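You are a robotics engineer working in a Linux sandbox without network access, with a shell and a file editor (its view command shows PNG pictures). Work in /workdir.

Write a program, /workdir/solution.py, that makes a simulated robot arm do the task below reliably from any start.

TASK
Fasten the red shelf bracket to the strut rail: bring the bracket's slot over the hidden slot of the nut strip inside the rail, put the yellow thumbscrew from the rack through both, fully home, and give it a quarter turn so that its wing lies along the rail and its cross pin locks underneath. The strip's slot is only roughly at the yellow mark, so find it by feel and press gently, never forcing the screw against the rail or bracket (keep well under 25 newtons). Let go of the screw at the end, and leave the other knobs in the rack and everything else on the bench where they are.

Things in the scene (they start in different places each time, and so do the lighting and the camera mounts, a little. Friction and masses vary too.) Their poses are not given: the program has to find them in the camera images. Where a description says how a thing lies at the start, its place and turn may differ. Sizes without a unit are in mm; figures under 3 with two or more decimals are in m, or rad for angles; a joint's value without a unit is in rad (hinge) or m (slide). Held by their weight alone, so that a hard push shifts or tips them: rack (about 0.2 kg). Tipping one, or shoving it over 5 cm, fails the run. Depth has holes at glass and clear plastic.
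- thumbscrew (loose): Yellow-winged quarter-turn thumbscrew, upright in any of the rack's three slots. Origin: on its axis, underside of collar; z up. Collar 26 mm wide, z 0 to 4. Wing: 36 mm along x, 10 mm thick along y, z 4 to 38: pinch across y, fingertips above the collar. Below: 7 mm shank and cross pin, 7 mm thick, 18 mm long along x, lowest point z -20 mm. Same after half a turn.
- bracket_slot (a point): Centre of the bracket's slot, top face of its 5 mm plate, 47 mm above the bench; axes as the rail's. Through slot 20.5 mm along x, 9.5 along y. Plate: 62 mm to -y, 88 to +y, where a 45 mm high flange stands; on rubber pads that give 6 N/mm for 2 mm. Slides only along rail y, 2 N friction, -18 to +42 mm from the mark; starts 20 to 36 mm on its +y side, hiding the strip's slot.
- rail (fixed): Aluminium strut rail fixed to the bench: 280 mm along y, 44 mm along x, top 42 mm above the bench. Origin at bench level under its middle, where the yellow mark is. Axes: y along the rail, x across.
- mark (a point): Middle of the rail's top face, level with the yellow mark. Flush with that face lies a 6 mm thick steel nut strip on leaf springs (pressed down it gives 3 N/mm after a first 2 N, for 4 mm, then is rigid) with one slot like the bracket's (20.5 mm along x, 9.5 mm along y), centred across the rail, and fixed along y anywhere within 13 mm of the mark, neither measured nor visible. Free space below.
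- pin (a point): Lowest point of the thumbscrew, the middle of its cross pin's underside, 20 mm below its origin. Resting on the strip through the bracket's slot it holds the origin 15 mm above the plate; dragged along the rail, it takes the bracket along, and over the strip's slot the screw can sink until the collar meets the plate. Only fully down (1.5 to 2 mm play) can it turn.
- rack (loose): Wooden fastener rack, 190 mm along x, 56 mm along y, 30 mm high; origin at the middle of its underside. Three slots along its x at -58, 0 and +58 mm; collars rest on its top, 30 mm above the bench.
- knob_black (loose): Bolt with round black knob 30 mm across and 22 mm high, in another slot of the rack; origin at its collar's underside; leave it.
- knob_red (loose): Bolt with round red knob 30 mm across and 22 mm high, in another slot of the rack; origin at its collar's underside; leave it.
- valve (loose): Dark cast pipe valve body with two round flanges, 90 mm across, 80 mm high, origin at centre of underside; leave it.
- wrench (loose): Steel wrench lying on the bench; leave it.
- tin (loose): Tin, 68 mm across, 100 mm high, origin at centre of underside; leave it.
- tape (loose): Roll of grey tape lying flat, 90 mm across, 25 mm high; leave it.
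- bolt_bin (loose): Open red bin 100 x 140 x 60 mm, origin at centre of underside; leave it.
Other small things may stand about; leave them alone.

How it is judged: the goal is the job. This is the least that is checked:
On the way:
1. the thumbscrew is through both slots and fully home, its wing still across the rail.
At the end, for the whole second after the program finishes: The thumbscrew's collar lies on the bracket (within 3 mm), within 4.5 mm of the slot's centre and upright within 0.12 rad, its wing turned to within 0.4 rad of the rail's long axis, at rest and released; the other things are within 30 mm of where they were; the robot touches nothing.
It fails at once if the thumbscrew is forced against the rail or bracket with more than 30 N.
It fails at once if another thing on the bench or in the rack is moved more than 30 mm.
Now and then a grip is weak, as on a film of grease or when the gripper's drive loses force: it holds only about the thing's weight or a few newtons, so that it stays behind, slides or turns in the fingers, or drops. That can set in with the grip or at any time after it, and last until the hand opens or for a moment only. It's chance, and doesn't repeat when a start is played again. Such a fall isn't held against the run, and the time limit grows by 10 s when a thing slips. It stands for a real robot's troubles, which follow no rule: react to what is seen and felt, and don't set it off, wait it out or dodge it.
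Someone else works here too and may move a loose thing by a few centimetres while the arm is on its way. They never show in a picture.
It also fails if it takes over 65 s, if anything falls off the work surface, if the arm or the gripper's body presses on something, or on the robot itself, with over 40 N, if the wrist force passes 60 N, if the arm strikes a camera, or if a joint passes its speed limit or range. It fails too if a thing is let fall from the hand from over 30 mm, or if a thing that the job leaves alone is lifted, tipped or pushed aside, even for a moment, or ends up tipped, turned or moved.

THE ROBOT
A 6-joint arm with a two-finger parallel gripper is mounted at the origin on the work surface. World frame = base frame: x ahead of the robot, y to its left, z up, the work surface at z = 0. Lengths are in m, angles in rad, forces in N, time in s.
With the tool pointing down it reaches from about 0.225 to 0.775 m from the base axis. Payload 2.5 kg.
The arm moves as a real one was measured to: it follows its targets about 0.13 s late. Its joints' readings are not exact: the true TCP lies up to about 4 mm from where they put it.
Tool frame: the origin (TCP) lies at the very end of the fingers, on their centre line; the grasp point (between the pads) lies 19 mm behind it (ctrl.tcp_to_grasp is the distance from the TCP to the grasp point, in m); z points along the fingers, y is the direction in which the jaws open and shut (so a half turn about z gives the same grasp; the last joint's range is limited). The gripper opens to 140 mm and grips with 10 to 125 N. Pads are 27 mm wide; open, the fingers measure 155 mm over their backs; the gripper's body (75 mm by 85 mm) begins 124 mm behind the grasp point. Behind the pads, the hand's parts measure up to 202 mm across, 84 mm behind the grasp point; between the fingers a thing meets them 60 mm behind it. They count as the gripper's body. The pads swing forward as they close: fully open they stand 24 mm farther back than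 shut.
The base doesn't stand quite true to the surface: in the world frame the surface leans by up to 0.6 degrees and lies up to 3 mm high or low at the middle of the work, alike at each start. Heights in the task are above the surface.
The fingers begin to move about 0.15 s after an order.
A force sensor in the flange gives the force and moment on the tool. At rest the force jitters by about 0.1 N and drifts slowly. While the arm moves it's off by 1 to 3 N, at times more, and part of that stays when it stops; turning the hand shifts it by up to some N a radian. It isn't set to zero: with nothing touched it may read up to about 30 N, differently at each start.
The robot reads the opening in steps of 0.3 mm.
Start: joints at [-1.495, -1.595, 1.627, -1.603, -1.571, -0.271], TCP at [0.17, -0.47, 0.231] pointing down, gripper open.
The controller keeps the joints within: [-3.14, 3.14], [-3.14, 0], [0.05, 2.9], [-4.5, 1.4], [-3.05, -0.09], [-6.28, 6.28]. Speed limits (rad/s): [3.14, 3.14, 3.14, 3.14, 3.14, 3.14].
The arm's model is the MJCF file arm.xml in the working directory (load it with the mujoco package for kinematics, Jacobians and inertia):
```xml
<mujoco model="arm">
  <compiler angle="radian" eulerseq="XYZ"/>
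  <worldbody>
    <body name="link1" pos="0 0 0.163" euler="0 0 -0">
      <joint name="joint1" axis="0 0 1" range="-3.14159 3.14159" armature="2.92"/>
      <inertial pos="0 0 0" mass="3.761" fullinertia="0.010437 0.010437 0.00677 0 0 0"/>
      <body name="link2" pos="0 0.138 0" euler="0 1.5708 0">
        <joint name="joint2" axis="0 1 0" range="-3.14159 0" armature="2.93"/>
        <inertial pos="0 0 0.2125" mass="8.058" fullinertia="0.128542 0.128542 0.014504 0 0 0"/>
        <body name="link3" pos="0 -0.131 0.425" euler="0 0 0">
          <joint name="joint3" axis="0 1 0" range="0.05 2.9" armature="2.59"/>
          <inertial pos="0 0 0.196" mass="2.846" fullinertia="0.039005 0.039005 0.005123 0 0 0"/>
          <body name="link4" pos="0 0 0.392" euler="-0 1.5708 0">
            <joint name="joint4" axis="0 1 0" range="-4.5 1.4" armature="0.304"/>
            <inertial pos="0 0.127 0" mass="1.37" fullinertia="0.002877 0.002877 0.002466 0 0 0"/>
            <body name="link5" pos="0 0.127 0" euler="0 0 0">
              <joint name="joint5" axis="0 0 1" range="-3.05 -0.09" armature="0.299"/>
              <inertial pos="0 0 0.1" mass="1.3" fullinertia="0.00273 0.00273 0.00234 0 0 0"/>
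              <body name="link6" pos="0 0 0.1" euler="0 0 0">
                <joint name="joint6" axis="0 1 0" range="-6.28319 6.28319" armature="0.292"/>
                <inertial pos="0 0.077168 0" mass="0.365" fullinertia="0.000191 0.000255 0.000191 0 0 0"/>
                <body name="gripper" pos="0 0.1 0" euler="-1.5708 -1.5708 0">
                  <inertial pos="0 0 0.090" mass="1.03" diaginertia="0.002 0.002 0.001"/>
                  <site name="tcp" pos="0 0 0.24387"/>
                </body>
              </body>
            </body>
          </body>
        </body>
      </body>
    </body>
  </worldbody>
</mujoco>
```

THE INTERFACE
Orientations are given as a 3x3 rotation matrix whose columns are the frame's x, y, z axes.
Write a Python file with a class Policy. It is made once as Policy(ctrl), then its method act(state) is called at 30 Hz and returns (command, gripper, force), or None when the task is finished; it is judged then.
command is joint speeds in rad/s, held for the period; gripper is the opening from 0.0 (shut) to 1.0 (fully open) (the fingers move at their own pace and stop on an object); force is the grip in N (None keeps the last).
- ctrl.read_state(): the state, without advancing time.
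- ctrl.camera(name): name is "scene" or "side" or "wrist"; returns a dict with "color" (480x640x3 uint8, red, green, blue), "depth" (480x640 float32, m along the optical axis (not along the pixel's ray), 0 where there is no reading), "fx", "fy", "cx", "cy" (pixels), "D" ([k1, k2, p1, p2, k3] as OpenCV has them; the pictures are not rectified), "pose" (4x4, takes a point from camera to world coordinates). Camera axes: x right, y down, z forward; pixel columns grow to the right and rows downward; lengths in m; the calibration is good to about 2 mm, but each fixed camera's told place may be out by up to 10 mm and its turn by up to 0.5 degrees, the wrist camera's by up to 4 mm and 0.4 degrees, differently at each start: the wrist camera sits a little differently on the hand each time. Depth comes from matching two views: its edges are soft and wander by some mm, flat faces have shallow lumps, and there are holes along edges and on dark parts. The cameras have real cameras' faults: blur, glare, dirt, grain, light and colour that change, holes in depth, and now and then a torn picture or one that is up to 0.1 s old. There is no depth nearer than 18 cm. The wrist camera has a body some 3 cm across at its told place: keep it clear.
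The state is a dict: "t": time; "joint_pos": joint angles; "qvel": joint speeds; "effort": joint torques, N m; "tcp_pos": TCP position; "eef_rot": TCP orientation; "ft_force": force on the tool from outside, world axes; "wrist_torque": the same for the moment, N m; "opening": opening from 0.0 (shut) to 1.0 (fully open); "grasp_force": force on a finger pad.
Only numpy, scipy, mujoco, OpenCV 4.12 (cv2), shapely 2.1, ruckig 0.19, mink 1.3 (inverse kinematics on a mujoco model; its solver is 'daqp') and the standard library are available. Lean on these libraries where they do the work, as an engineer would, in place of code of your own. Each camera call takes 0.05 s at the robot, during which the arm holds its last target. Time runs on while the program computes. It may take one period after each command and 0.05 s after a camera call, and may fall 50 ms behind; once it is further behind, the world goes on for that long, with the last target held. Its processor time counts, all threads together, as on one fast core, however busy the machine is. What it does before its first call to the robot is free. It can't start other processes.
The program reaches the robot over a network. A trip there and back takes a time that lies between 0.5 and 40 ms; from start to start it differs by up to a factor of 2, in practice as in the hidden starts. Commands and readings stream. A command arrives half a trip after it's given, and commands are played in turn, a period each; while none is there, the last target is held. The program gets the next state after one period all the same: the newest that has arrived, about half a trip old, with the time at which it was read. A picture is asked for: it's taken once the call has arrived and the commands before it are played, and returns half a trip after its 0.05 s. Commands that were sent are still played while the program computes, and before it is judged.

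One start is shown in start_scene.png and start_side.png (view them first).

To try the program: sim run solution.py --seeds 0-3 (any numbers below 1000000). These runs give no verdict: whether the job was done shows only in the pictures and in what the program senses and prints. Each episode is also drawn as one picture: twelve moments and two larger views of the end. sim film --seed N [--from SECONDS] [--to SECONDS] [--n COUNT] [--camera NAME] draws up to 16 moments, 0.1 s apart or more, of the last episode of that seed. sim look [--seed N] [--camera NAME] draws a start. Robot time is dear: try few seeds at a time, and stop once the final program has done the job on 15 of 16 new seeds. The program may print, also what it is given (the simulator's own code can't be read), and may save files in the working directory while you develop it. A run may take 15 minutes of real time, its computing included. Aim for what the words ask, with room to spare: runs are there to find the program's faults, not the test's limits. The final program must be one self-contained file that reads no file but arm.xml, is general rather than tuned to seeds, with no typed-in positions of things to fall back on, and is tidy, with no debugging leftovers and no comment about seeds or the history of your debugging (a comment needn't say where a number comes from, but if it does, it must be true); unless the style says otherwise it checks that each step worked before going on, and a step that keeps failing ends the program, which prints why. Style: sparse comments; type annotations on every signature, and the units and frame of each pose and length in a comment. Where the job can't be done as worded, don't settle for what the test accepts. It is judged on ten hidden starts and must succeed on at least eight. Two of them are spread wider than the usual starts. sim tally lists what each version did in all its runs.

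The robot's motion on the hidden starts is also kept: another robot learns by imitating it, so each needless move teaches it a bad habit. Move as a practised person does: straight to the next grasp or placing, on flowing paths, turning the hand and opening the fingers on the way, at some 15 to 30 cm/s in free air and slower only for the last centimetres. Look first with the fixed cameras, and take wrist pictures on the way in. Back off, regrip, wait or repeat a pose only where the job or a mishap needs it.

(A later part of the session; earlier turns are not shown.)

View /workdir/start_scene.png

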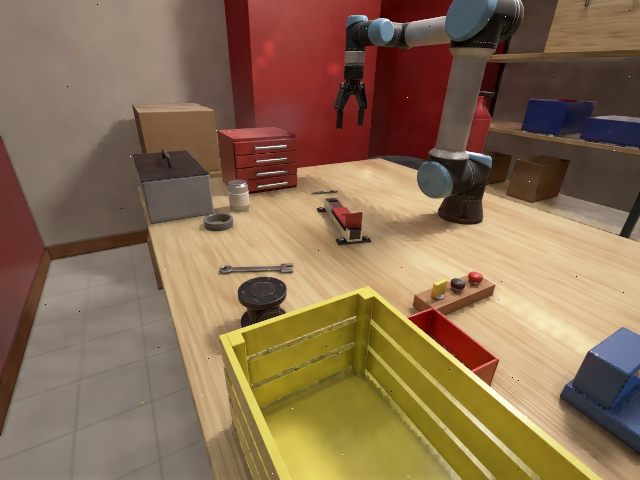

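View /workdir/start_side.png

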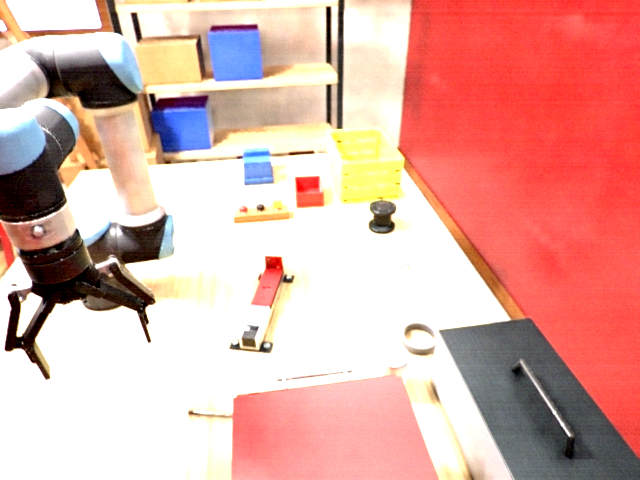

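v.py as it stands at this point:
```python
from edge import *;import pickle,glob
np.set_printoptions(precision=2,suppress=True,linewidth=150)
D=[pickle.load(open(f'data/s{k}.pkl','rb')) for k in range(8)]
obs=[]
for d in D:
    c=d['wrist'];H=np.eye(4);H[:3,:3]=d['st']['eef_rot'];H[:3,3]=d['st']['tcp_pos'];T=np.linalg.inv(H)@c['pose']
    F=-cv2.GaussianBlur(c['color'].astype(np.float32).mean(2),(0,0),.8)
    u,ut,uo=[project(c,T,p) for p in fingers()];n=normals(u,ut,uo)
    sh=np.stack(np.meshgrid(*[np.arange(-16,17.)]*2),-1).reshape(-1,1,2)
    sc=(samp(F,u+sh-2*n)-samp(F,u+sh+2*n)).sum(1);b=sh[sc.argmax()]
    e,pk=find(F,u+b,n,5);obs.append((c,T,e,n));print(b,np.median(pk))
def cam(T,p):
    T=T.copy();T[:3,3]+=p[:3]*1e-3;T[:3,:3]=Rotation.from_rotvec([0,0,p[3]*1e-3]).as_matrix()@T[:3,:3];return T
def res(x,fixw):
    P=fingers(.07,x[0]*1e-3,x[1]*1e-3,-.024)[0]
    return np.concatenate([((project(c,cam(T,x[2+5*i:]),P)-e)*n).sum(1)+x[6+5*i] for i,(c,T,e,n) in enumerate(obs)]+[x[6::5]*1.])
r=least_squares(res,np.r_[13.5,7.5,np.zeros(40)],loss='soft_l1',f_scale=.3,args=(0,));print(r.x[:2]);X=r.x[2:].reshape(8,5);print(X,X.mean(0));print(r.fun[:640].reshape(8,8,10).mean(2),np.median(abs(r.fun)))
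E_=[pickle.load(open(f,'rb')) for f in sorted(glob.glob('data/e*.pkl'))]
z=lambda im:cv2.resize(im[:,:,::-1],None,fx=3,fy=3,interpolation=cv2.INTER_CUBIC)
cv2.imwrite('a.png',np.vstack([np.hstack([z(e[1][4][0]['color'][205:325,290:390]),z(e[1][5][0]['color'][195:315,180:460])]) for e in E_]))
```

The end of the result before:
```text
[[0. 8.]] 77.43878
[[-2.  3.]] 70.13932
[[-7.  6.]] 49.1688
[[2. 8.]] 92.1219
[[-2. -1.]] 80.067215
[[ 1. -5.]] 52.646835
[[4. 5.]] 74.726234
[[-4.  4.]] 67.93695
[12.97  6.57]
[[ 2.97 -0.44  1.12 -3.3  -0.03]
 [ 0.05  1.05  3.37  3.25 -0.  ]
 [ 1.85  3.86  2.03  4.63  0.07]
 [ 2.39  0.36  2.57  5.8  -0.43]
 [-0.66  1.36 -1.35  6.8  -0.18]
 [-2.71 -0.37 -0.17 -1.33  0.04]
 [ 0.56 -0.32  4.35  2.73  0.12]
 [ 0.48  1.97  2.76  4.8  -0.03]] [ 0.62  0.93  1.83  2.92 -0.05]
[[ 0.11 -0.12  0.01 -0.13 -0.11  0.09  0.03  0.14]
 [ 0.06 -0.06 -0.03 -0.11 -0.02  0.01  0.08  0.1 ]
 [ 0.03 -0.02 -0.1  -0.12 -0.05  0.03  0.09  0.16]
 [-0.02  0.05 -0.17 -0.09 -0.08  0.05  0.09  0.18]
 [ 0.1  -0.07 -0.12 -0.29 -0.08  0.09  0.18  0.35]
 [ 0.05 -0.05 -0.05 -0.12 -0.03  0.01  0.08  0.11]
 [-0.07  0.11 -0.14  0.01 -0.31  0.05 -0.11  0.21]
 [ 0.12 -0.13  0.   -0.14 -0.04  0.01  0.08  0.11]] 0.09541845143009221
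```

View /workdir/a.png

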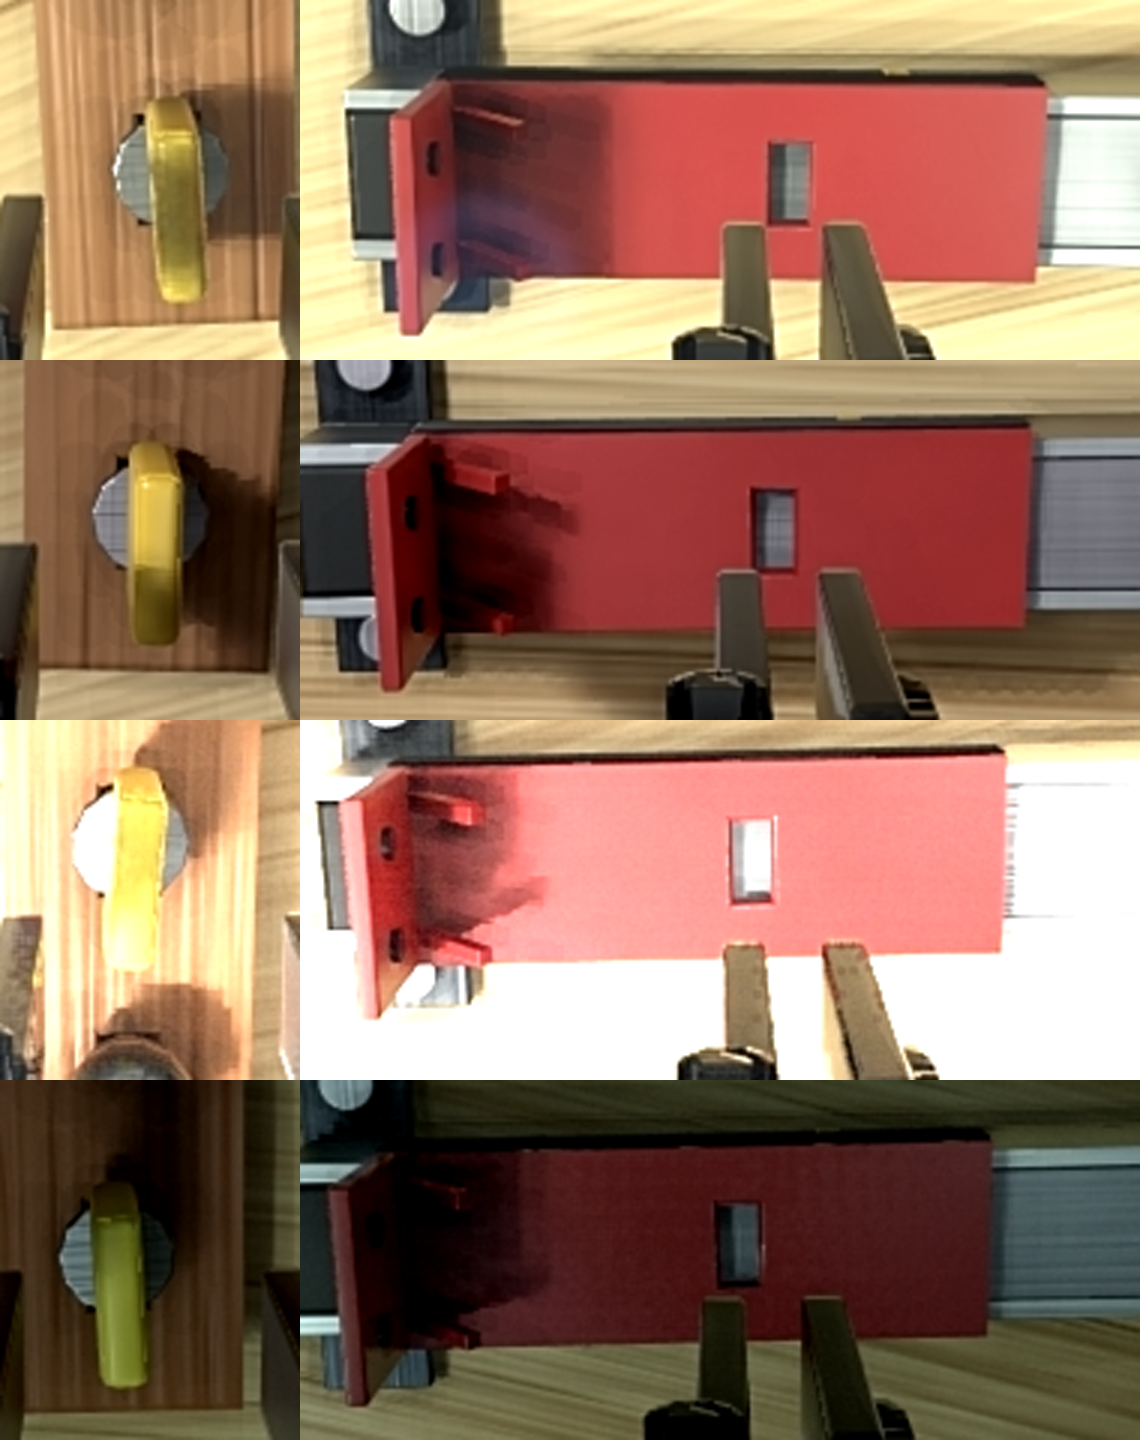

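```bash
cd /workdir; cat > p1.py <<'E'
"""Fasten the shelf bracket to the strut rail with the quarter-turn thumbscrew.

Lengths are in m, angles in rad and forces in N. A "place" is (x, y, z, yaw) in the world frame.
"""
from __future__ import annotations

from collections import deque
from dataclasses import dataclass
from functools import lru_cache
from itertools import product
from typing import Any, Callable, Generator

import cv2
import mink
import mujoco
import numpy as np
import ruckig
from scipy.optimize import least_squares
from scipy.spatial.transform import Rotation

cv2.setNumThreads(1)

Array = np.ndarray
Segment = tuple[Any, Any, Any]  # start (m), end (m) and outward direction, in the part's frame
Steps = Generator[None, None, Any]  # yields once per control period

DT = 1 / 30

# Parts, m, each in its own frame.
WING_HALF = np.array([0.018, 0.005])
WING_BOTTOM, WING_TOP, PIN_DROP = 0.004, 0.038, 0.020
RACK_SIZE, RACK_TOP, RACK_PITCH = (0.190, 0.056), 0.030, 0.058
RAIL_SIZE, PLATE_TOP, PLATE_THICK = (0.280, 0.044), 0.047, 0.005
PLATE_HALF_WIDTH, PLATE_END, FLANGE_FACE = 0.022, -0.062, 0.085
SLOT_HALF = np.array([0.01025, 0.00475])

# Gripper, m, tool frame; the pads' figures are those of the fully open hand.
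STROKE = 0.140
PAD_HALF_WIDTH, PAD_THICK, PAD_TIP = 0.013, 0.0066, -0.024

# Top-down grid for the fixed cameras, m, world frame.
CELL, GRID_ORIGIN, GRID_SHAPE = 0.006, np.array([-0.05, -0.72]), (240, 150)


class Failure(Exception):
    """A step that cannot be made to work."""


def spin(yaw: float) -> Array:
    """Rotation by yaw (rad) about z."""
    c, s = np.cos(yaw), np.sin(yaw)
    return np.array([[c, -s, 0], [s, c, 0], [0, 0, 1]])


def nearest_half_turn(yaw: float, to: float) -> float:
    """The angle (rad) nearest `to` that equals yaw up to half turns."""
    return to + (yaw - to + np.pi / 2) % np.pi - np.pi / 2


def placed(place: Array, points: Array) -> Array:
    """Points (m) of a part's frame in the frame in which its place is given."""
    return points @ spin(place[3]).T + place[:3]


@lru_cache(maxsize=None)
def pixel_rays(fx: float, fy: float, cx: float, cy: float, distortion: tuple[float, ...]) -> Array:
    """Each pixel's ray at unit depth, camera frame."""
    matrix = np.array([[fx, 0, cx], [0, fy, cy], [0, 0, 1]])
    pixels = np.dstack(np.meshgrid(np.arange(640.0), np.arange(480.0))).reshape(-1, 1, 2)
    flat = cv2.undistortPoints(pixels, matrix, np.array(distortion)).reshape(480, 640, 2)
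    return np.dstack([flat, np.ones((480, 640))]).astype(np.float32)


@dataclass
class View:
    shot: dict[str, Any]
    pose: Array  # 4x4, m, camera to world (or to tool, for things in the hand)

    def cloud(self, step: int = 1) -> Array:
        """Every step-th pixel's point, m, in the pose's frame; NaN where there is no depth."""
        s = self.shot
        rays = pixel_rays(s["fx"], s["fy"], s["cx"], s["cy"], tuple(s["D"]))[::step, ::step]
        depth = s["depth"][::step, ::step]
        points = rays * np.where(depth > 0, depth, np.nan)[..., None]
        return cv2.transform(points, self.pose[:3])

    def project(self, points: Array) -> Array:
        """Pixels of points (m) given in the pose's frame."""
        s = self.shot
        matrix = np.array([[s["fx"], 0, s["cx"]], [0, s["fy"], s["cy"]], [0, 0, 1]])
        local = (points - self.pose[:3, 3]) @ self.pose[:3, :3]
        return cv2.projectPoints(local, np.zeros(3), np.zeros(3), matrix, s["D"])[0][:, 0]

    def channel(self, weights: tuple[float, float, float]) -> Array:
        mixed = cv2.transform(self.shot["color"].astype(np.float32), np.array([weights]))
        return cv2.GaussianBlur(mixed, (0, 0), 0.8)


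# Mixes of red, green and blue; wood and bare metal come out near zero in the first two.
RED, YELLOW, DARK = (1.0, -2.0, 1.0), (-1.0, 2.0, -1.0), (-1 / 3, -1 / 3, -1 / 3)


def sample(image: Array, pixels: Array) -> Array:
    return cv2.remap(image, pixels.astype(np.float32), None, cv2.INTER_LINEAR, borderMode=cv2.BORDER_REPLICATE)


def fit_outline(image: Array, segments: list[Segment], to_pixels: Callable[[Array, Array], Array],
                slack: Array, reach: int) -> tuple[Array, Array]:
    """Fit a model's edges to where `image` falls off outwards, up to `reach` pixels away.

    to_pixels(parameters, model points in m) projects the model; the parameters start at zero and
    are expected within `slack`. Returns them and, for each segment, the share of it that fits.
    """
    start, end, out = (np.array(part, float) for part in zip(*segments))
    count = 10
    points = (start[:, None] + (end - start)[:, None] * np.linspace(0.15, 0.85, count)[:, None]).reshape(-1, 3)
    along, out = np.repeat(end - start, count, 0) * 0.01, np.repeat(out, count, 0) * 1e-3
    x = np.zeros(len(slack))
    pixels = to_pixels(x, points)
    normal = (to_pixels(x, points + along) - pixels)[:, ::-1] * [1, -1]
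    normal *= np.sign(((to_pixels(x, points + out) - pixels) * normal).sum(1))[:, None]
    normal /= np.linalg.norm(normal, axis=1, keepdims=True) + 1e-12
    jacobian = np.stack([((to_pixels(dx, points) - pixels) * normal).sum(1) for dx in np.diag(slack)], 1)

    shifts = np.array(list(product(range(-reach, reach + 1), repeat=2)))[:, None]
    steps = sample(image, pixels + shifts - 1.5 * normal) - sample(image, pixels + shifts + 1.5 * normal)
    shift = shifts[np.sqrt(np.maximum(steps, 0)).sum(1).argmax()]

    offsets = np.arange(-5, 5.01, 0.25)
    profile = sample(image, (pixels + shift)[:, None] + normal[:, None] * offsets[:, None])
    fall, offsets = profile[:, :-8] - profile[:, 8:], offsets[4:-4]
    peak = fall.max(1)
    weight = np.maximum(fall - 0.6 * peak[:, None], 0) * (abs(offsets - offsets[fall.argmax(1), None]) < 2)
    seen = (shift * normal).sum(1) + (weight @ offsets) / (weight.sum(1) + 1e-9)
    clear = peak > max(2.0, 0.2 * np.percentile(peak, 75))

    system = np.vstack([jacobian[clear], 0.3 * np.eye(len(x))])
    wanted = np.r_[seen[clear], x]
    first = np.linalg.lstsq(system, np.r_[(shift * normal).sum(1)[clear], x], rcond=None)[0]
    x = least_squares(lambda v: system @ v - wanted, first, jac=lambda v: system, loss="cauchy", f_scale=0.6).x
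    fits = clear & (abs(jacobian @ x - seen) < 1.3)
    return x * slack, fits.reshape(-1, count).mean(1)


def fit_place(view: View, image: Array, segments: list[Segment], guess: Array, reach: int) -> tuple[Array, Array]:
    """Refine a part's place in x, y and yaw; also returns how well each edge fits."""
    def moved(x: Array) -> Array:
        return guess + [x[0], x[1], 0, x[2]]

    x, fits = fit_outline(image, segments, lambda x, p: view.project(placed(moved(x), p)),
                          np.array([0.005, 0.005, 0.06]), reach)
    return moved(x), fits


def calibrate_mount(view: View) -> Array | None:
    """The wrist camera's true pose (4x4, m, tool frame), from the open fingers' outline."""
    segments = []
    w, z = PAD_HALF_WIDTH, PAD_TIP
    for side in (1, -1):
        inner, outer = side * STROKE / 2, side * (STROKE / 2 + PAD_THICK)
        segments += [((-w, inner, z), (w, inner, z), (0, 0, 1)),
                     ((w, inner, z), (w, outer, z), (0, 0, 1)),
                     ((w, outer, z), (w, outer, z - 0.035), (1, 0, 0)),
                     ((-w, inner, z), (-w, inner, z - 0.030), (-1, 0, 0))]

    def mount(x: Array) -> Array:
        pose = view.pose.copy()
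        pose[:3, :3] = spin(x[3]) @ pose[:3, :3]
        pose[:3, 3] += x[:3]
        return pose

    x, fits = fit_outline(view.channel(DARK), segments, lambda x, p: View(view.shot, mount(x)).project(p),
                          np.array([0.004, 0.004, 0.004, 0.005]), 15)
    return mount(x) if min(fits[:4].mean(), fits[4:].mean()) > 0.6 else None


def bench_heights(points: Array) -> Array:
    """Height (m) of each world point above the bench plane fitted to them."""
    flat = points.reshape(-1, 3)[::13]
    flat = flat[(abs(flat[:, 2]) < 0.03) & (np.hypot(flat[:, 0], flat[:, 1]) < 0.85)]
    basis = np.c_[flat[:, :2], np.ones(len(flat))]
    error = flat[:, 2] - (np.median(flat[:, 2]) if len(flat) else 0)
    for band in (0.015, 0.008, 0.004):
        near = abs(error) < band
        plane = np.linalg.lstsq(basis[near], flat[near, 2], rcond=None)[0]
        error = flat[:, 2] - basis @ plane
    return points[..., 2] - points[..., :2] @ plane[:2] - plane[2]


def find_block(evidence: Array, size: tuple[float, float]) -> tuple[float, Array, float]:
    """Best match of a free-standing block on the grid: score, centre (m, world), heading (rad)."""
    n = int((size[0] / 2 + 0.03) / CELL)
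    x, y = np.meshgrid(*[np.arange(-n, n + 1) * CELL] * 2)
    matches = []
    for heading in np.arange(0, np.pi, np.pi / 36):
        c, s = np.cos(heading), np.sin(heading)
        outside = np.maximum(abs(x * c + y * s) - size[0] / 2, abs(y * c - x * s) - size[1] / 2)
        core, ring = outside < 0, (outside > 0.005) & (outside < 0.022)
        kernel = (core / core.sum() - ring / ring.sum()).astype(np.float32)
        _, score, _, cell = cv2.minMaxLoc(cv2.filter2D(evidence, -1, kernel))
        matches.append((score, GRID_ORIGIN + (np.array(cell) + 0.5) * CELL, heading))
    return max(matches, key=lambda match: match[0])


def survey(views: list[View]) -> tuple[Array, Array] | None:
    """Rough places of the bracket's slot and of the thumbscrew, from the fixed cameras."""
    maps, clouds, yellows = [], [], []
    for view in views:
        cloud = view.cloud()
        cells = (cloud[..., :2] - GRID_ORIGIN) / CELL
        keep = ((cells[..., 0] >= 0) & (cells[..., 0] < GRID_SHAPE[1]) & (cells[..., 1] >= 0)
                & (cells[..., 1] < GRID_SHAPE[0]) & (abs(cloud[..., 2]) < 0.2))
        points, (col, row) = cloud[keep], cells[keep].astype(int).T
        points[:, 2] = bench_heights(points)
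        heights = np.full(GRID_SHAPE, -1, np.float32)
        np.maximum.at(heights, (row, col), points[:, 2])
        raised = (points[:, 2] > 0.04) & (points[:, 2] < 0.1)
        rgb = view.shot["color"][keep][raised].astype(np.float32)
        maps.append(heights)
        clouds.append(points[raised])
        yellows.append((rgb @ YELLOW) / (rgb.max(1) + 20))
    points, yellow = np.vstack(clouds), np.concatenate(yellows)

    def evidence(low: float, high: float) -> Array:
        return sum(((h > low) & (h < high)).astype(np.float32) - (abs(h) < 0.013) for h in maps)

    rail_score, centre, heading = find_block(evidence(0.034, 0.058), RAIL_SIZE)
    axes = spin(heading)[:2, :2]
    local = (points[:, :2] - centre) @ axes
    flange = local[(abs(abs(local[:, 0]) - 0.115) < 0.035) & (abs(local[:, 1]) < 0.025) & (points[:, 2] > 0.065), 0]
    if rail_score < 1.0 or len(flange) < 10:
        return None
    side = np.sign(np.median(flange))
    slot_xy = centre + axes[:, 0] * (np.median(flange) - side * FLANGE_FACE)
    slot = np.r_[slot_xy, PLATE_TOP, heading - side * np.pi / 2]

    grid = (np.dstack(np.meshgrid(np.arange(GRID_SHAPE[1]), np.arange(GRID_SHAPE[0]))) + 0.5) * CELL + GRID_ORIGIN
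    off_rail = (abs((grid - centre) @ axes) > [0.15, 0.035]).any(2)
    rack_score, centre, heading = find_block(np.where(off_rail, evidence(0.021, 0.072), -1), RACK_SIZE)
    seats = centre + np.outer([-RACK_PITCH, 0, RACK_PITCH], spin(heading)[:2, 0])
    near = [np.linalg.norm(points[:, :2] - seat, axis=1) < 0.027 for seat in seats]
    votes = [np.sum(yellow[n] > 0.2) + 0.2 * np.sum(points[n, 2] > 0.06) for n in near]
    if rack_score < 1.0:
        return None
    return slot, np.r_[seats[np.argmax(votes)], RACK_TOP, heading]


def blobs(mask: Array, cloud: Array, least: int) -> list[tuple[Array, Array, Array, float]]:
    """For each patch of the mask: its pixels, then centre (m, world), size (m) and heading (rad) from above."""
    count, labels, stats, _ = cv2.connectedComponentsWithStats(mask.astype(np.uint8))
    found = []
    for label in np.flatnonzero(stats[1:, cv2.CC_STAT_AREA] >= least) + 1:
        patch = labels == label
        centre, size, angle = cv2.minAreaRect(cloud[patch][:, :2] * 1000)
        heading = np.radians(angle + (0 if size[0] > size[1] else 90))
        found.append((patch, np.array(centre) / 1000, np.sort(size)[::-1] / 1000, heading))
    return found


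def wing_outline(eye: Array) -> list[Segment]:
    """The wing's outline as seen from eye (m, screw frame)."""
    low, high = np.r_[-WING_HALF, WING_BOTTOM], np.r_[WING_HALF, WING_TOP]
    corner, unit = np.array([low, high]), np.eye(3)
    facing = np.array([eye < low, eye > high])
    segments = []
    for (a, b, c), i, j in product([(0, 1, 2), (0, 2, 1), (1, 2, 0)], (0, 1), (0, 1)):
        if facing[i, a] != facing[j, b]:
            base = unit[a] * corner[i, a] + unit[b] * corner[j, b]
            out = unit[b] * (2 * j - 1) if facing[i, a] else unit[a] * (2 * i - 1)
            segments.append((base + unit[c] * low[c], base + unit[c] * high[c], out))
    return segments


def find_screw(view: View, near: Array, seat_height: float) -> Array | None:
    """Place of the upright thumbscrew whose collar is seat_height (m) above the bench."""
    cloud, yellow = view.cloud(2), view.channel(YELLOW)
    above = bench_heights(cloud) - seat_height
    tops = [b for b in blobs(abs(above - WING_TOP) < 0.007, cloud, 25)
            if 0.024 < b[2][0] < 0.046 and b[2][1] < 0.017 and yellow[::2, ::2][b[0]].mean() > 0
            and np.linalg.norm(b[1] - near[:2]) < 0.16]
    if not tops:
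        return None
    patch, centre, _, heading = min(tops, key=lambda b: np.linalg.norm(b[1] - near[:2]))
    around = (np.linalg.norm(cloud[..., :2] - centre, axis=2) < 0.035) & (abs(above) < 0.003)
    z = np.median(cloud[around, 2]) if around.sum() > 40 else np.median(cloud[patch, 2]) - WING_TOP
    guess = np.r_[centre, z, nearest_half_turn(heading, near[3])]
    eye = (view.pose[:3, 3] - guess[:3]) @ spin(guess[3])
    place, fits = fit_place(view, yellow, wing_outline(eye), guess, 4)
    view.dbg = (guess, fits)
    return place if fits.mean() > 0.45 else guess


def find_slot(view: View, near: Array) -> Array | None:
    """Place of the bracket's slot."""
    cloud, red = view.cloud(2), view.channel(RED)
    local = (cloud - near[:3]) @ spin(near[3]).astype(np.float32)
    level = (abs(bench_heights(cloud) - PLATE_TOP) < 0.004) & (abs(local[..., 0]) < 0.05) & (abs(local[..., 1]) < 0.11)
    if level.sum() < 300:
        return None
    tint = red[::2, ::2]
    plate = cloud[level & (tint > max(6, 0.4 * np.percentile(tint[level], 80)))]
    if len(plate) < 300:
        return None
    _, size, angle = cv2.minAreaRect(plate[:, :2] * 1000)
    yaw = nearest_half_turn(np.radians(angle + (90 if size[0] > size[1] else 0)), near[3])
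    local = plate @ spin(yaw)
    middle = np.array([np.percentile(local[:, 0], [1, 99]).mean(), np.percentile(local[:, 1], 0.7) - PLATE_END])
    z = np.median(plate[abs(local[:, 1] - middle[1]) < 0.04, 2])
    guess = np.r_[spin(yaw)[:2, :2] @ middle, z, yaw]

    far = -np.sign(((view.pose[:3, 3] - guess[:3]) @ spin(yaw))[0])
    w, (sx, sy) = PLATE_HALF_WIDTH, SLOT_HALF
    segments = [((far * w, PLATE_END, 0), (far * w, -0.025, 0), (far, 0, 0)),
                ((far * w, 0.025, 0), (far * w, 0.06, 0), (far, 0, 0)),
                ((-far * w, PLATE_END, 0), (-far * w, 0, 0), (-far, 0, 0)),
                ((-far * w, 0, 0), (-far * w, 0.06, 0), (-far, 0, 0)),
                ((-w, PLATE_END, 0), (w, PLATE_END, 0), (0, -1, 0)),
                ((-far * sx, -sy, 0), (-far * sx, sy, 0), (far, 0, 0)),
                ((-sx, sy, 0), (sx, sy, 0), (0, -1, 0)),
                ((-sx, -sy, 0), (sx, -sy, 0), (0, 1, 0))]
    place, fits = fit_place(view, red, segments, guess, 7)
    view.dbg = (guess, fits, segments)
    return place if fits[:4].mean() > 0.5 and fits[4:].max() > 0.6 else None
E
cat > v.py <<'E'
from p1 import *;import pickle,glob,time
np.set_printoptions(precision=2,suppress=True,linewidth=170)
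for k in range(8):
    d=pickle.load(open(f'data/s{k}.pkl','rb'));t=time.time();r=survey([View(d[n],d[n]['pose']) for n in('scene','side')]);print(round(time.time()-t,2),r[0]*1000,r[1]*1000)
for f in sorted(glob.glob('data/e*.pkl')):
    log,pics,r=pickle.load(open(f,'rb'));c,st,_=pics[0]
    H=np.eye(4);H[:3,:3]=st['eef_rot'];H[:3,3]=st['tcp_pos'];T=np.linalg.inv(H)@c['pose']
    t=time.time();M=calibrate_mount(View(c,T));print((M-T)[:3,3]*1e3,time.time()-t);C=np.linalg.inv(T)@M
    for i in(2,3,4):
        c=pics[i][0];v=View(c,c['pose']@C);t=time.time();p=find_screw(v,np.r_[r['screw'],.03,0],.03)
        print('screw',i,None if p is None else (p*1e3,(v.dbg[0]-p)*1e3,v.dbg[1]),round(time.time()-t,3))
    for i in(1,5,6):
        c=pics[i][0];v=View(c,c['pose']@C);t=time.time();p=find_slot(v,np.r_[r['slot'],.047,r['yaw']])
        print('slot',i,None if p is None else (p*1e3,(v.dbg[0]-p)*1e3,v.dbg[1]),round(time.time()-t,3))
        if p is not None:
            red=v.channel(RED);o=[]
            for s in v.dbg[2]:
                out=np.array(s[2]);x,_=fit_outline(red,[s],lambda x,P:v.project(placed(p,P+out*x[0])),np.array([.005]),1);o.append(x[0]*1e3)
            print('     edge offs',np.array(o))
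E
python v.py
```

```text
0.4 [ 434.62  -82.55   47.   -261.8 ] [ 464.43  153.51   30.   2705.26]
0.29 [439.   -95.85  47.     0.  ] [ 558.5   196.84   30.   2792.53]
0.27 [ 617.84 -156.27   47.    261.8 ] [411.22 279.94  30.    87.27]
0.29 [ 603.98  -83.48   47.   -261.8 ] [ 670.12  160.93   30.   2967.06]
0.3 [ 561.35 -151.83   47.   -261.8 ] [601.    87.    30.   174.53]
0.29 [ 664.76 -125.68   47.   -174.53] [351.88 280.93  30.   174.53]
0.3 [448.13 -75.26  47.   -87.27] [ 423.22  284.06   30.   3054.33]
0.28 [ 653.4  -110.05   47.   -174.53] [339. 255.  30.   0.]
[ 3.   -0.42  1.15] 0.011657238006591797
screw 2 (array([ 464.11,  146.14,   29.6 , -327.57]), array([0., 0., 0., 0.]), array([0. , 1. , 0. , 0.7, 0. , 1. ])) 0.045
screw 3 (array([ 464.57,  147.21,   29.36, -288.11]), array([ -0.63,  -0.47,   0.  , -44.76]), array([1. , 0.6, 1. , 0. , 1. , 0.6])) 0.016
screw 4 (array([ 464.17,  146.87,   29.36, -295.77]), array([ -0.96,  -0.13,   0.  , -55.03]), array([1. , 1. , 0.9, 0. , 0.9, 0.4])) 0.016
slot 1 None 0.015
slot 5 None 0.011
slot 6 None 0.011
[0.09 1.07 3.35] 0.016710758209228516
screw 2 (array([ 560.05,  191.12,   29.92, -276.  ]), array([ -1.11,   0.12,   0.  , -32.52]), array([1., 0., 1., 0., 0., 1.])) 0.021
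screw 3 (array([ 558.86,  193.46,   28.77, -209.  ]), array([ -0.34,  -0.66,   0.  , -68.46]), array([1. , 1. , 1. , 0. , 1. , 0.3])) 0.023
screw 4 (array([ 556.27,  192.76,   28.63, -241.94]), array([  1.25,  -0.58,   0.  , -38.13]), array([1. , 0.9, 0. , 0.9, 0.7, 0.5])) 0.016
slot 1 None 0.015
slot 5 None 0.011
slot 6 None 0.01
[2.53 0.38 3.04] 0.011087656021118164
screw 2 (array([ 682.22,  164.21,   26.92, -318.5 ]), array([-0.76, -2.1 ,  0.  ,  1.99]), array([0.8, 1. , 0.5, 1. , 0.2, 1. ])) 0.016
screw 3 (array([775.74, 232.54,  23.19, 887.46]), array([0., 0., 0., 0.]), array([0.5, 0.2, 0. , 1. , 0. , 1. ])) 0.018
screw 4 (array([ 679.34,  162.91,   25.98, -269.94]), array([ 1.45, -0.78,  0.  , -8.18]), array([1. , 1. , 0.5, 0.6, 1. , 0.1])) 0.018
slot 1 None 0.015
slot 5 None 0.015
slot 6 None 0.017
[1.92 3.89 1.91] 0.010931730270385742
screw 2 (array([410.07, 284.06,  33.  , 124.64]), array([  1.14,   0.74,   0.  , -10.88]), array([0.6, 0.6, 0.5, 1. , 0. , 1. ])) 0.014
screw 3 (array([406.93, 287.37,  31.36, 154.65]), array([  1.72,   0.02,   0.  , -10.04]), array([1. , 0.7, 0. , 0.6, 1. , 1. ])) 0.013
screw 4 (array([409.5 , 287.2 ,  30.99, 148.35]), array([ -0.71,  -0.3 ,   0.  , -12.16]), array([0.7, 0.5, 1. , 0. , 1. , 0.8])) 0.014
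slot 1 None 0.007
slot 5 None 0.012
slot 6 None 0.012
```

```bash
cd /workdir; cat > w.py <<'E'
from p1 import *;import p1,pickle,glob,time
np.set_printoptions(precision=2,suppress=True,linewidth=170)
def draw(v,segs,p,box,k=6):
    u=v.project(p[None,:3])[0].astype(int);x0,y0=u[0]-box[0],u[1]-box[1]
    im=cv2.resize(v.shot['color'][y0:y0+2*box[1],x0:x0+2*box[0],::-1],None,fx=k,fy=k,interpolation=cv2.INTER_CUBIC)
    for a,b,_ in segs:
        q=((v.project(placed(p,np.array([a,b],float)))-[x0,y0]+.5)*k).astype(int);cv2.line(im,tuple(q[0]),tuple(q[1]),(255,80,0),1)
    return im
rows=[]
for f in sorted(glob.glob('data/e*.pkl')):
    log,pics,r=pickle.load(open(f,'rb'));c,st,_=pics[0]
    H=np.eye(4);H[:3,:3]=st['eef_rot'];H[:3,3]=st['tcp_pos'];T=np.linalg.inv(H)@c['pose']
    M=calibrate_mount(View(c,T));C=np.linalg.inv(T)@M
    c=pics[4][0];v=View(c,c['pose']@C);p=find_screw(v,np.r_[r['screw'],.03,0],.03)
    rows.append(draw(v,wing_outline((v.pose[:3,3]-p[:3])@spin(p[3])),p,(30,60),7))
    c=pics[5][0];v=View(c,c['pose']@C);v.dbg=None;p=find_slot(v,np.r_[r['slot'],.047,r['yaw']]);print(v.dbg and v.dbg[:2],r['slot'],r['yaw'])
cv2.imwrite('a.png',np.hstack(rows))
E
python w.py
```

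View /workdir/a.png

```text
(array([ 0.43, -0.08,  0.05, -0.26]), array([1., 1., 0., 0., 1., 0., 1., 1.])) [ 0.43 -0.08] -0.2443460952792061
(array([ 0.43, -0.1 ,  0.05,  0.04]), array([0., 0., 1., 1., 1., 0., 1., 1.])) [ 0.44 -0.1 ] 0.03490658503988658
(array([ 0.61, -0.08,  0.04, -0.3 ]), array([1. , 1. , 0. , 0. , 1. , 0. , 1. , 0.9])) [ 0.61 -0.08] -0.31415926535897937
(array([ 0.61, -0.15,  0.05,  0.27]), array([1., 1., 0., 0., 1., 0., 1., 1.])) [ 0.62 -0.16] 0.2443460952792062
```

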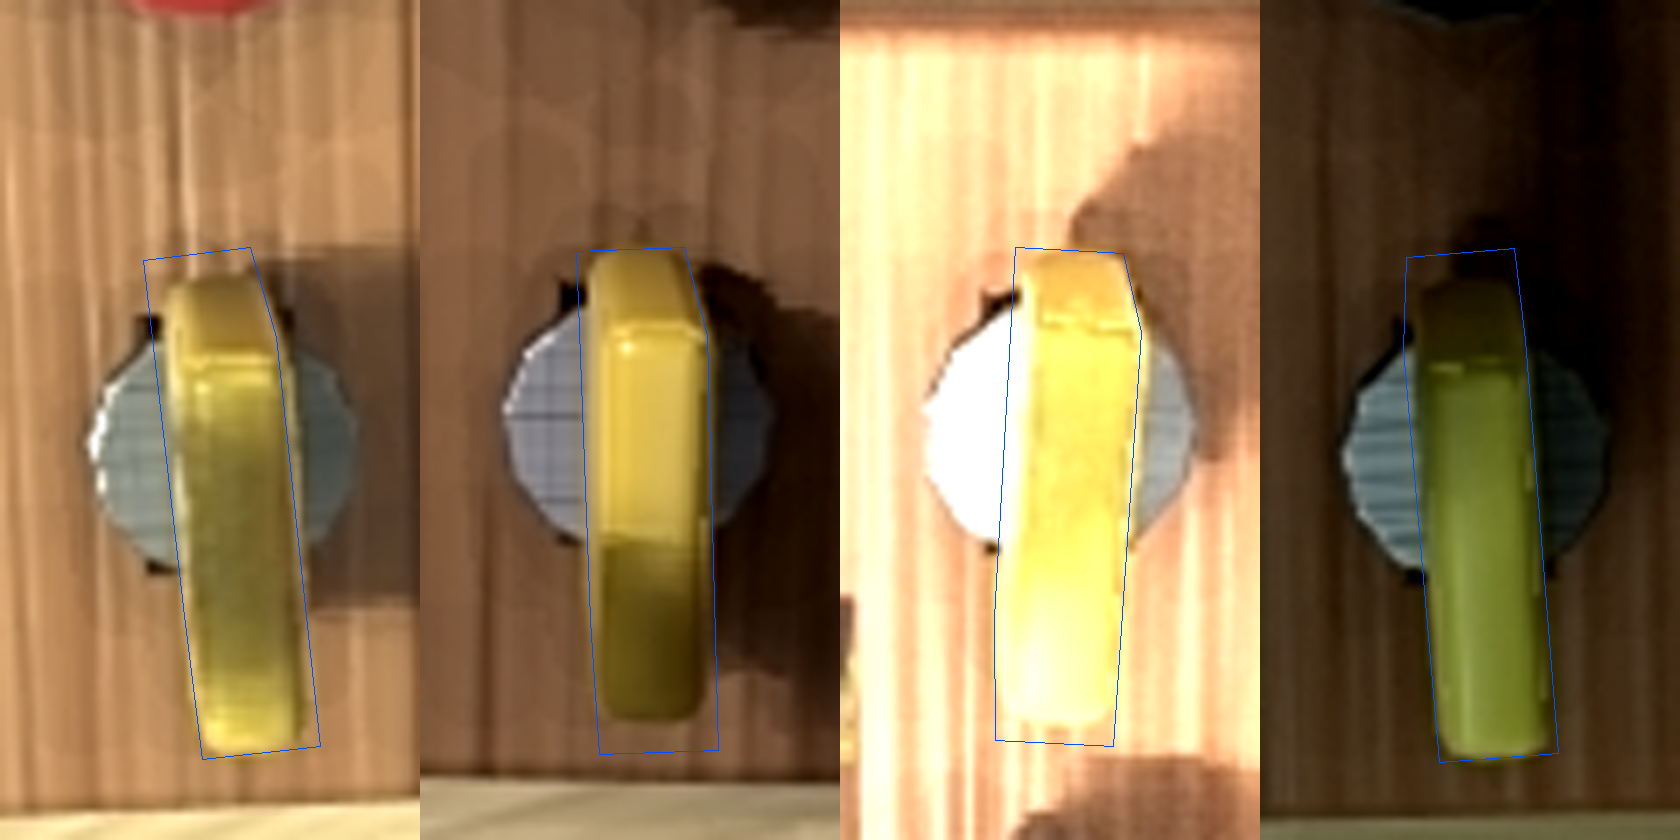

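```bash
cd /workdir; python - <<'E'
s=open('p1.py').read()
a=s.index('def wing_outline');b=s.index('def find_screw')
s=s[:a]+'''def wing_outline(eye: Array) -> list[Segment]:
    """The outline of the wing, a box with rounded edges, as seen from eye (m, screw frame)."""
    low, high = np.r_[-WING_HALF, WING_BOTTOM] + WING_ROUND, np.r_[WING_HALF, WING_TOP] - WING_ROUND
    corner, unit = np.array([low, high]), np.eye(3)
    facing = np.array([eye < low, eye > high])
    segments = []
    for (a, b, c), i, j in product([(0, 1, 2), (0, 2, 1), (1, 2, 0)], (0, 1), (0, 1)):
        if facing[i, a] != facing[j, b]:
            edge = unit[a] * corner[i, a] + unit[b] * corner[j, b]
            out = np.cross(unit[c], edge - eye)
            out *= np.sign(out[a] * (2 * i - 1) + out[b] * (2 * j - 1)) / np.linalg.norm(out)
            edge += out * WING_ROUND
            segments.append((edge + unit[c] * low[c], edge + unit[c] * high[c], out))
    return segments


'''+s[b:]
s=s.replace("WING_HALF = np.array([0.018, 0.005])","WING_HALF, WING_ROUND = np.array([0.018, 0.005]), 0.003")
s=s.replace("    return place if fits[:4].mean() > 0.5 and fits[4:].max() > 0.6 else None","    return place")
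open('p1.py','w').write(s)
s=open('v.py').read()
s=s.replace("for k in range(8)","for k in range(0)").replace("    for i in(1,5,6):","""        yl=v.channel(YELLOW);o=[]
        for s in wing_outline((v.pose[:3,3]-p[:3])@spin(p[3])):
            out=np.array(s[2]);x,_=fit_outline(yl,[s],lambda x,P:v.project(placed(p,P+out*x[0])),np.array([.005]),1);o.append(x[0]*1e3)
        print('     wing offs',np.array(o))
    for i in(1,5,6):""")
open('v.py','w').write(s)
E
python v.py
```

```text
[ 3.   -0.42  1.15] 0.017162799835205078
screw 2 (array([ 463.06,  147.  ,   29.6 , -322.65]), array([ 1.06, -0.86,  0.  , -4.92]), array([0. , 1. , 0. , 0.8, 0. , 1. ])) 0.05
     wing offs [-1.79 -0.19 -1.66 -0.07 -3.92 -0.  ]
screw 3 (array([ 463.68,  147.3 ,   29.36, -303.78]), array([  0.25,  -0.56,   0.  , -29.09]), array([1. , 1. , 1. , 0. , 1. , 0.9])) 0.013
     wing offs [-0.01 -0.03 -0.2  -3.29 -0.42 -0.72]
screw 4 (array([ 462.94,  147.01,   29.36, -316.56]), array([  0.27,  -0.27,   0.  , -34.24]), array([1. , 1. , 1. , 0.7, 0.9, 0.6])) 0.014
     wing offs [-0.01 -0.11 -0.24 -0.85 -0.4  -0.66]
slot 1 (array([ 429.13,  -86.29,   47.35, -191.23]), array([  0.94,   1.05,   0.  , -54.25]), array([0.8, 0. , 0. , 0.7, 1. , 1. , 1. , 1. ])) 0.012
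     edge offs [ 0.63  4.14  4.05  1.33 -0.42 -0.08  0.11 -0.19]
slot 5 (array([ 425.67,  -84.27,   46.98, -251.81]), array([ 3.99, -0.47,  0.  , -9.95]), array([1., 1., 0., 0., 1., 0., 1., 1.])) 0.013
     edge offs [ 0.05  0.1   2.95  2.23  0.24 -3.08 -0.36 -0.02]
slot 6 (array([ 431.45,  -85.85,   47.03, -249.03]), array([-1.5 ,  1.5 ,  0.  , -9.68]), array([0. , 0. , 1. , 1. , 1. , 0. , 1. , 0.6])) 0.013
     edge offs [ 3.39  2.68  0.02  0.05  0.08  2.72 -0.06  0.77]
[0.09 1.07 3.35] 0.010007858276367188
screw 2 (array([ 559.19,  192.59,   29.92, -286.79]), array([ -0.25,  -1.35,   0.  , -21.73]), array([1. , 1. , 0.9, 1. , 0.2, 1. ])) 0.016
     wing offs [-0.43 -0.31 -0.71 -0.68 -1.39 -0.21]
screw 3 (array([ 557.73,  193.27,   28.77, -245.94]), array([  0.8 ,  -0.47,   0.  , -31.51]), array([1. , 1. , 1. , 1. , 1. , 0.7])) 0.017
     wing offs [ 0.   -0.02 -0.38 -0.81 -0.27 -0.83]
screw 4 (array([ 557.87,  192.34,   28.63, -259.04]), array([ -0.34,  -0.16,   0.  , -21.03]), array([1. , 1. , 1. , 0. , 1. , 0.5])) 0.013
     wing offs [-0.02  0.04 -0.14 -1.06 -0.3  -0.84]
slot 1 (array([433.54, -99.22,  48.67,  98.2 ]), array([  0.11,   1.11,   0.  , -56.74]), array([0.8, 0. , 0. , 0.7, 1. , 1. , 1. , 1. ])) 0.014
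     edge offs [ 0.8   4.12  4.07  1.78 -0.33 -0.07  0.05 -0.16]
slot 5 (array([435.34, -98.04,  47.36,  40.31]), array([-2.3 ,  0.53,  0.  , -0.77]), array([0., 0., 1., 1., 1., 0., 1., 1.])) 0.013
     edge offs [ 0.    3.87  0.11  0.04  0.08  2.74 -0.2  -0.08]
slot 6 (array([435.21, -98.17,  47.41,  41.89]), array([-2.12, -0.09,  0.  ,  0.92]), array([0. , 0. , 1. , 1. , 1. , 0. , 0.4, 1. ])) 0.012
     edge offs [ 0.83  0.    0.05  0.02  0.11  2.78 -0.29  0.13]
[2.53 0.38 3.04] 0.009394407272338867
screw 2 (array([ 681.85,  164.88,   26.92, -284.96]), array([ -0.39,  -2.78,   0.  , -31.56]), array([1. , 0.5, 0.6, 1. , 0.3, 1. ])) 0.014
     wing offs [ 0.23  0.9   0.56  0.14 -3.26 -0.  ]
screw 3 (array([775.74, 232.54,  23.19, 887.46]), array([0., 0., 0., 0.]), array([0.9, 0.1, 0. , 0. , 0. , 0.9])) 0.015
     wing offs [1.16 1.54 0.   0.   3.13 0.14]
screw 4 (array([ 679.42,  162.62,   25.98, -310.9 ]), array([ 1.36, -0.5 ,  0.  , 32.77]), array([1. , 1. , 0.9, 1. , 0.9, 0. ])) 0.015
     wing offs [ 0.07 -0.01  0.16  0.21 -0.03 -1.55]
slot 1 (array([ 614.75,  -81.6 ,   46.03, -259.81]), array([  0.2 ,   0.41,   0.  , -37.97]), array([1., 0., 0., 0., 1., 1., 1., 1.])) 0.012
     edge offs [1.62 0.   3.35 2.18 0.11 0.11 0.19 0.27]
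slot 5 (array([ 609.81,  -80.5 ,   43.99, -297.59]), array([ 3.47, -0.75,  0.  , -3.98]), array([1. , 1. , 0. , 0. , 1. , 0. , 1. , 0.9])) 0.012
     edge offs [ 0.08  0.05  3.4  -1.99  0.08 -2.39  0.14  0.35]
slot 6 (array([ 609.46,  -80.75,   44.09, -298.66]), array([ 3.26, -0.67,  0.  ,  0.49]), array([1. , 1. , 0. , 0. , 1. , 0. , 0.8, 1. ])) 0.012
     edge offs [ 0.04  0.06  0.56  1.19  0.18 -2.7   0.13  0.4 ]
[1.92 3.89 1.91] 0.01034688949584961
screw 2 (array([410.31, 285.63,  33.  , 129.83]), array([  0.9 ,  -0.82,   0.  , -16.07]), array([1. , 0.9, 1. , 1. , 0. , 1. ])) 0.015
     wing offs [-0.26  0.11  0.14 -0.15 -3.06 -0.09]
screw 3 (array([408.42, 287.59,  31.36, 127.51]), array([ 0.23, -0.21,  0.  , 17.1 ]), array([1. , 1. , 1. , 0.5, 1. , 1. ])) 0.014
     wing offs [-0.37  0.12 -0.18 -0.92 -0.3  -0.41]
screw 4 (array([407.11, 286.8 ,  30.99, 137.04]), array([ 1.67,  0.1 ,  0.  , -0.85]), array([1. , 1. , 0. , 0.8, 1. , 1. ])) 0.013
     wing offs [-0.04 -0.41 -1.26 -0.2  -0.39 -0.32]
slot 1 None 0.007
slot 5 (array([ 611.59, -154.12,   46.2 ,  263.37]), array([3.37, 1.99, 0.  , 6.8 ]), array([1., 1., 0., 0., 1., 0., 1., 1.])) 0.012
     edge offs [ 0.11  0.12  3.62  3.61  0.02 -2.88 -0.55 -0.43]
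slot 6 (array([ 616.93, -152.83,   46.08,  260.99]), array([-1.8 ,  0.21,  0.  , -9.61]), array([0., 0., 1., 1., 1., 0., 0., 1.])) 0.013
     edge offs [ 3.28  2.67  0.08  0.07 -0.1   2.49 -1.1  -0.25]
```

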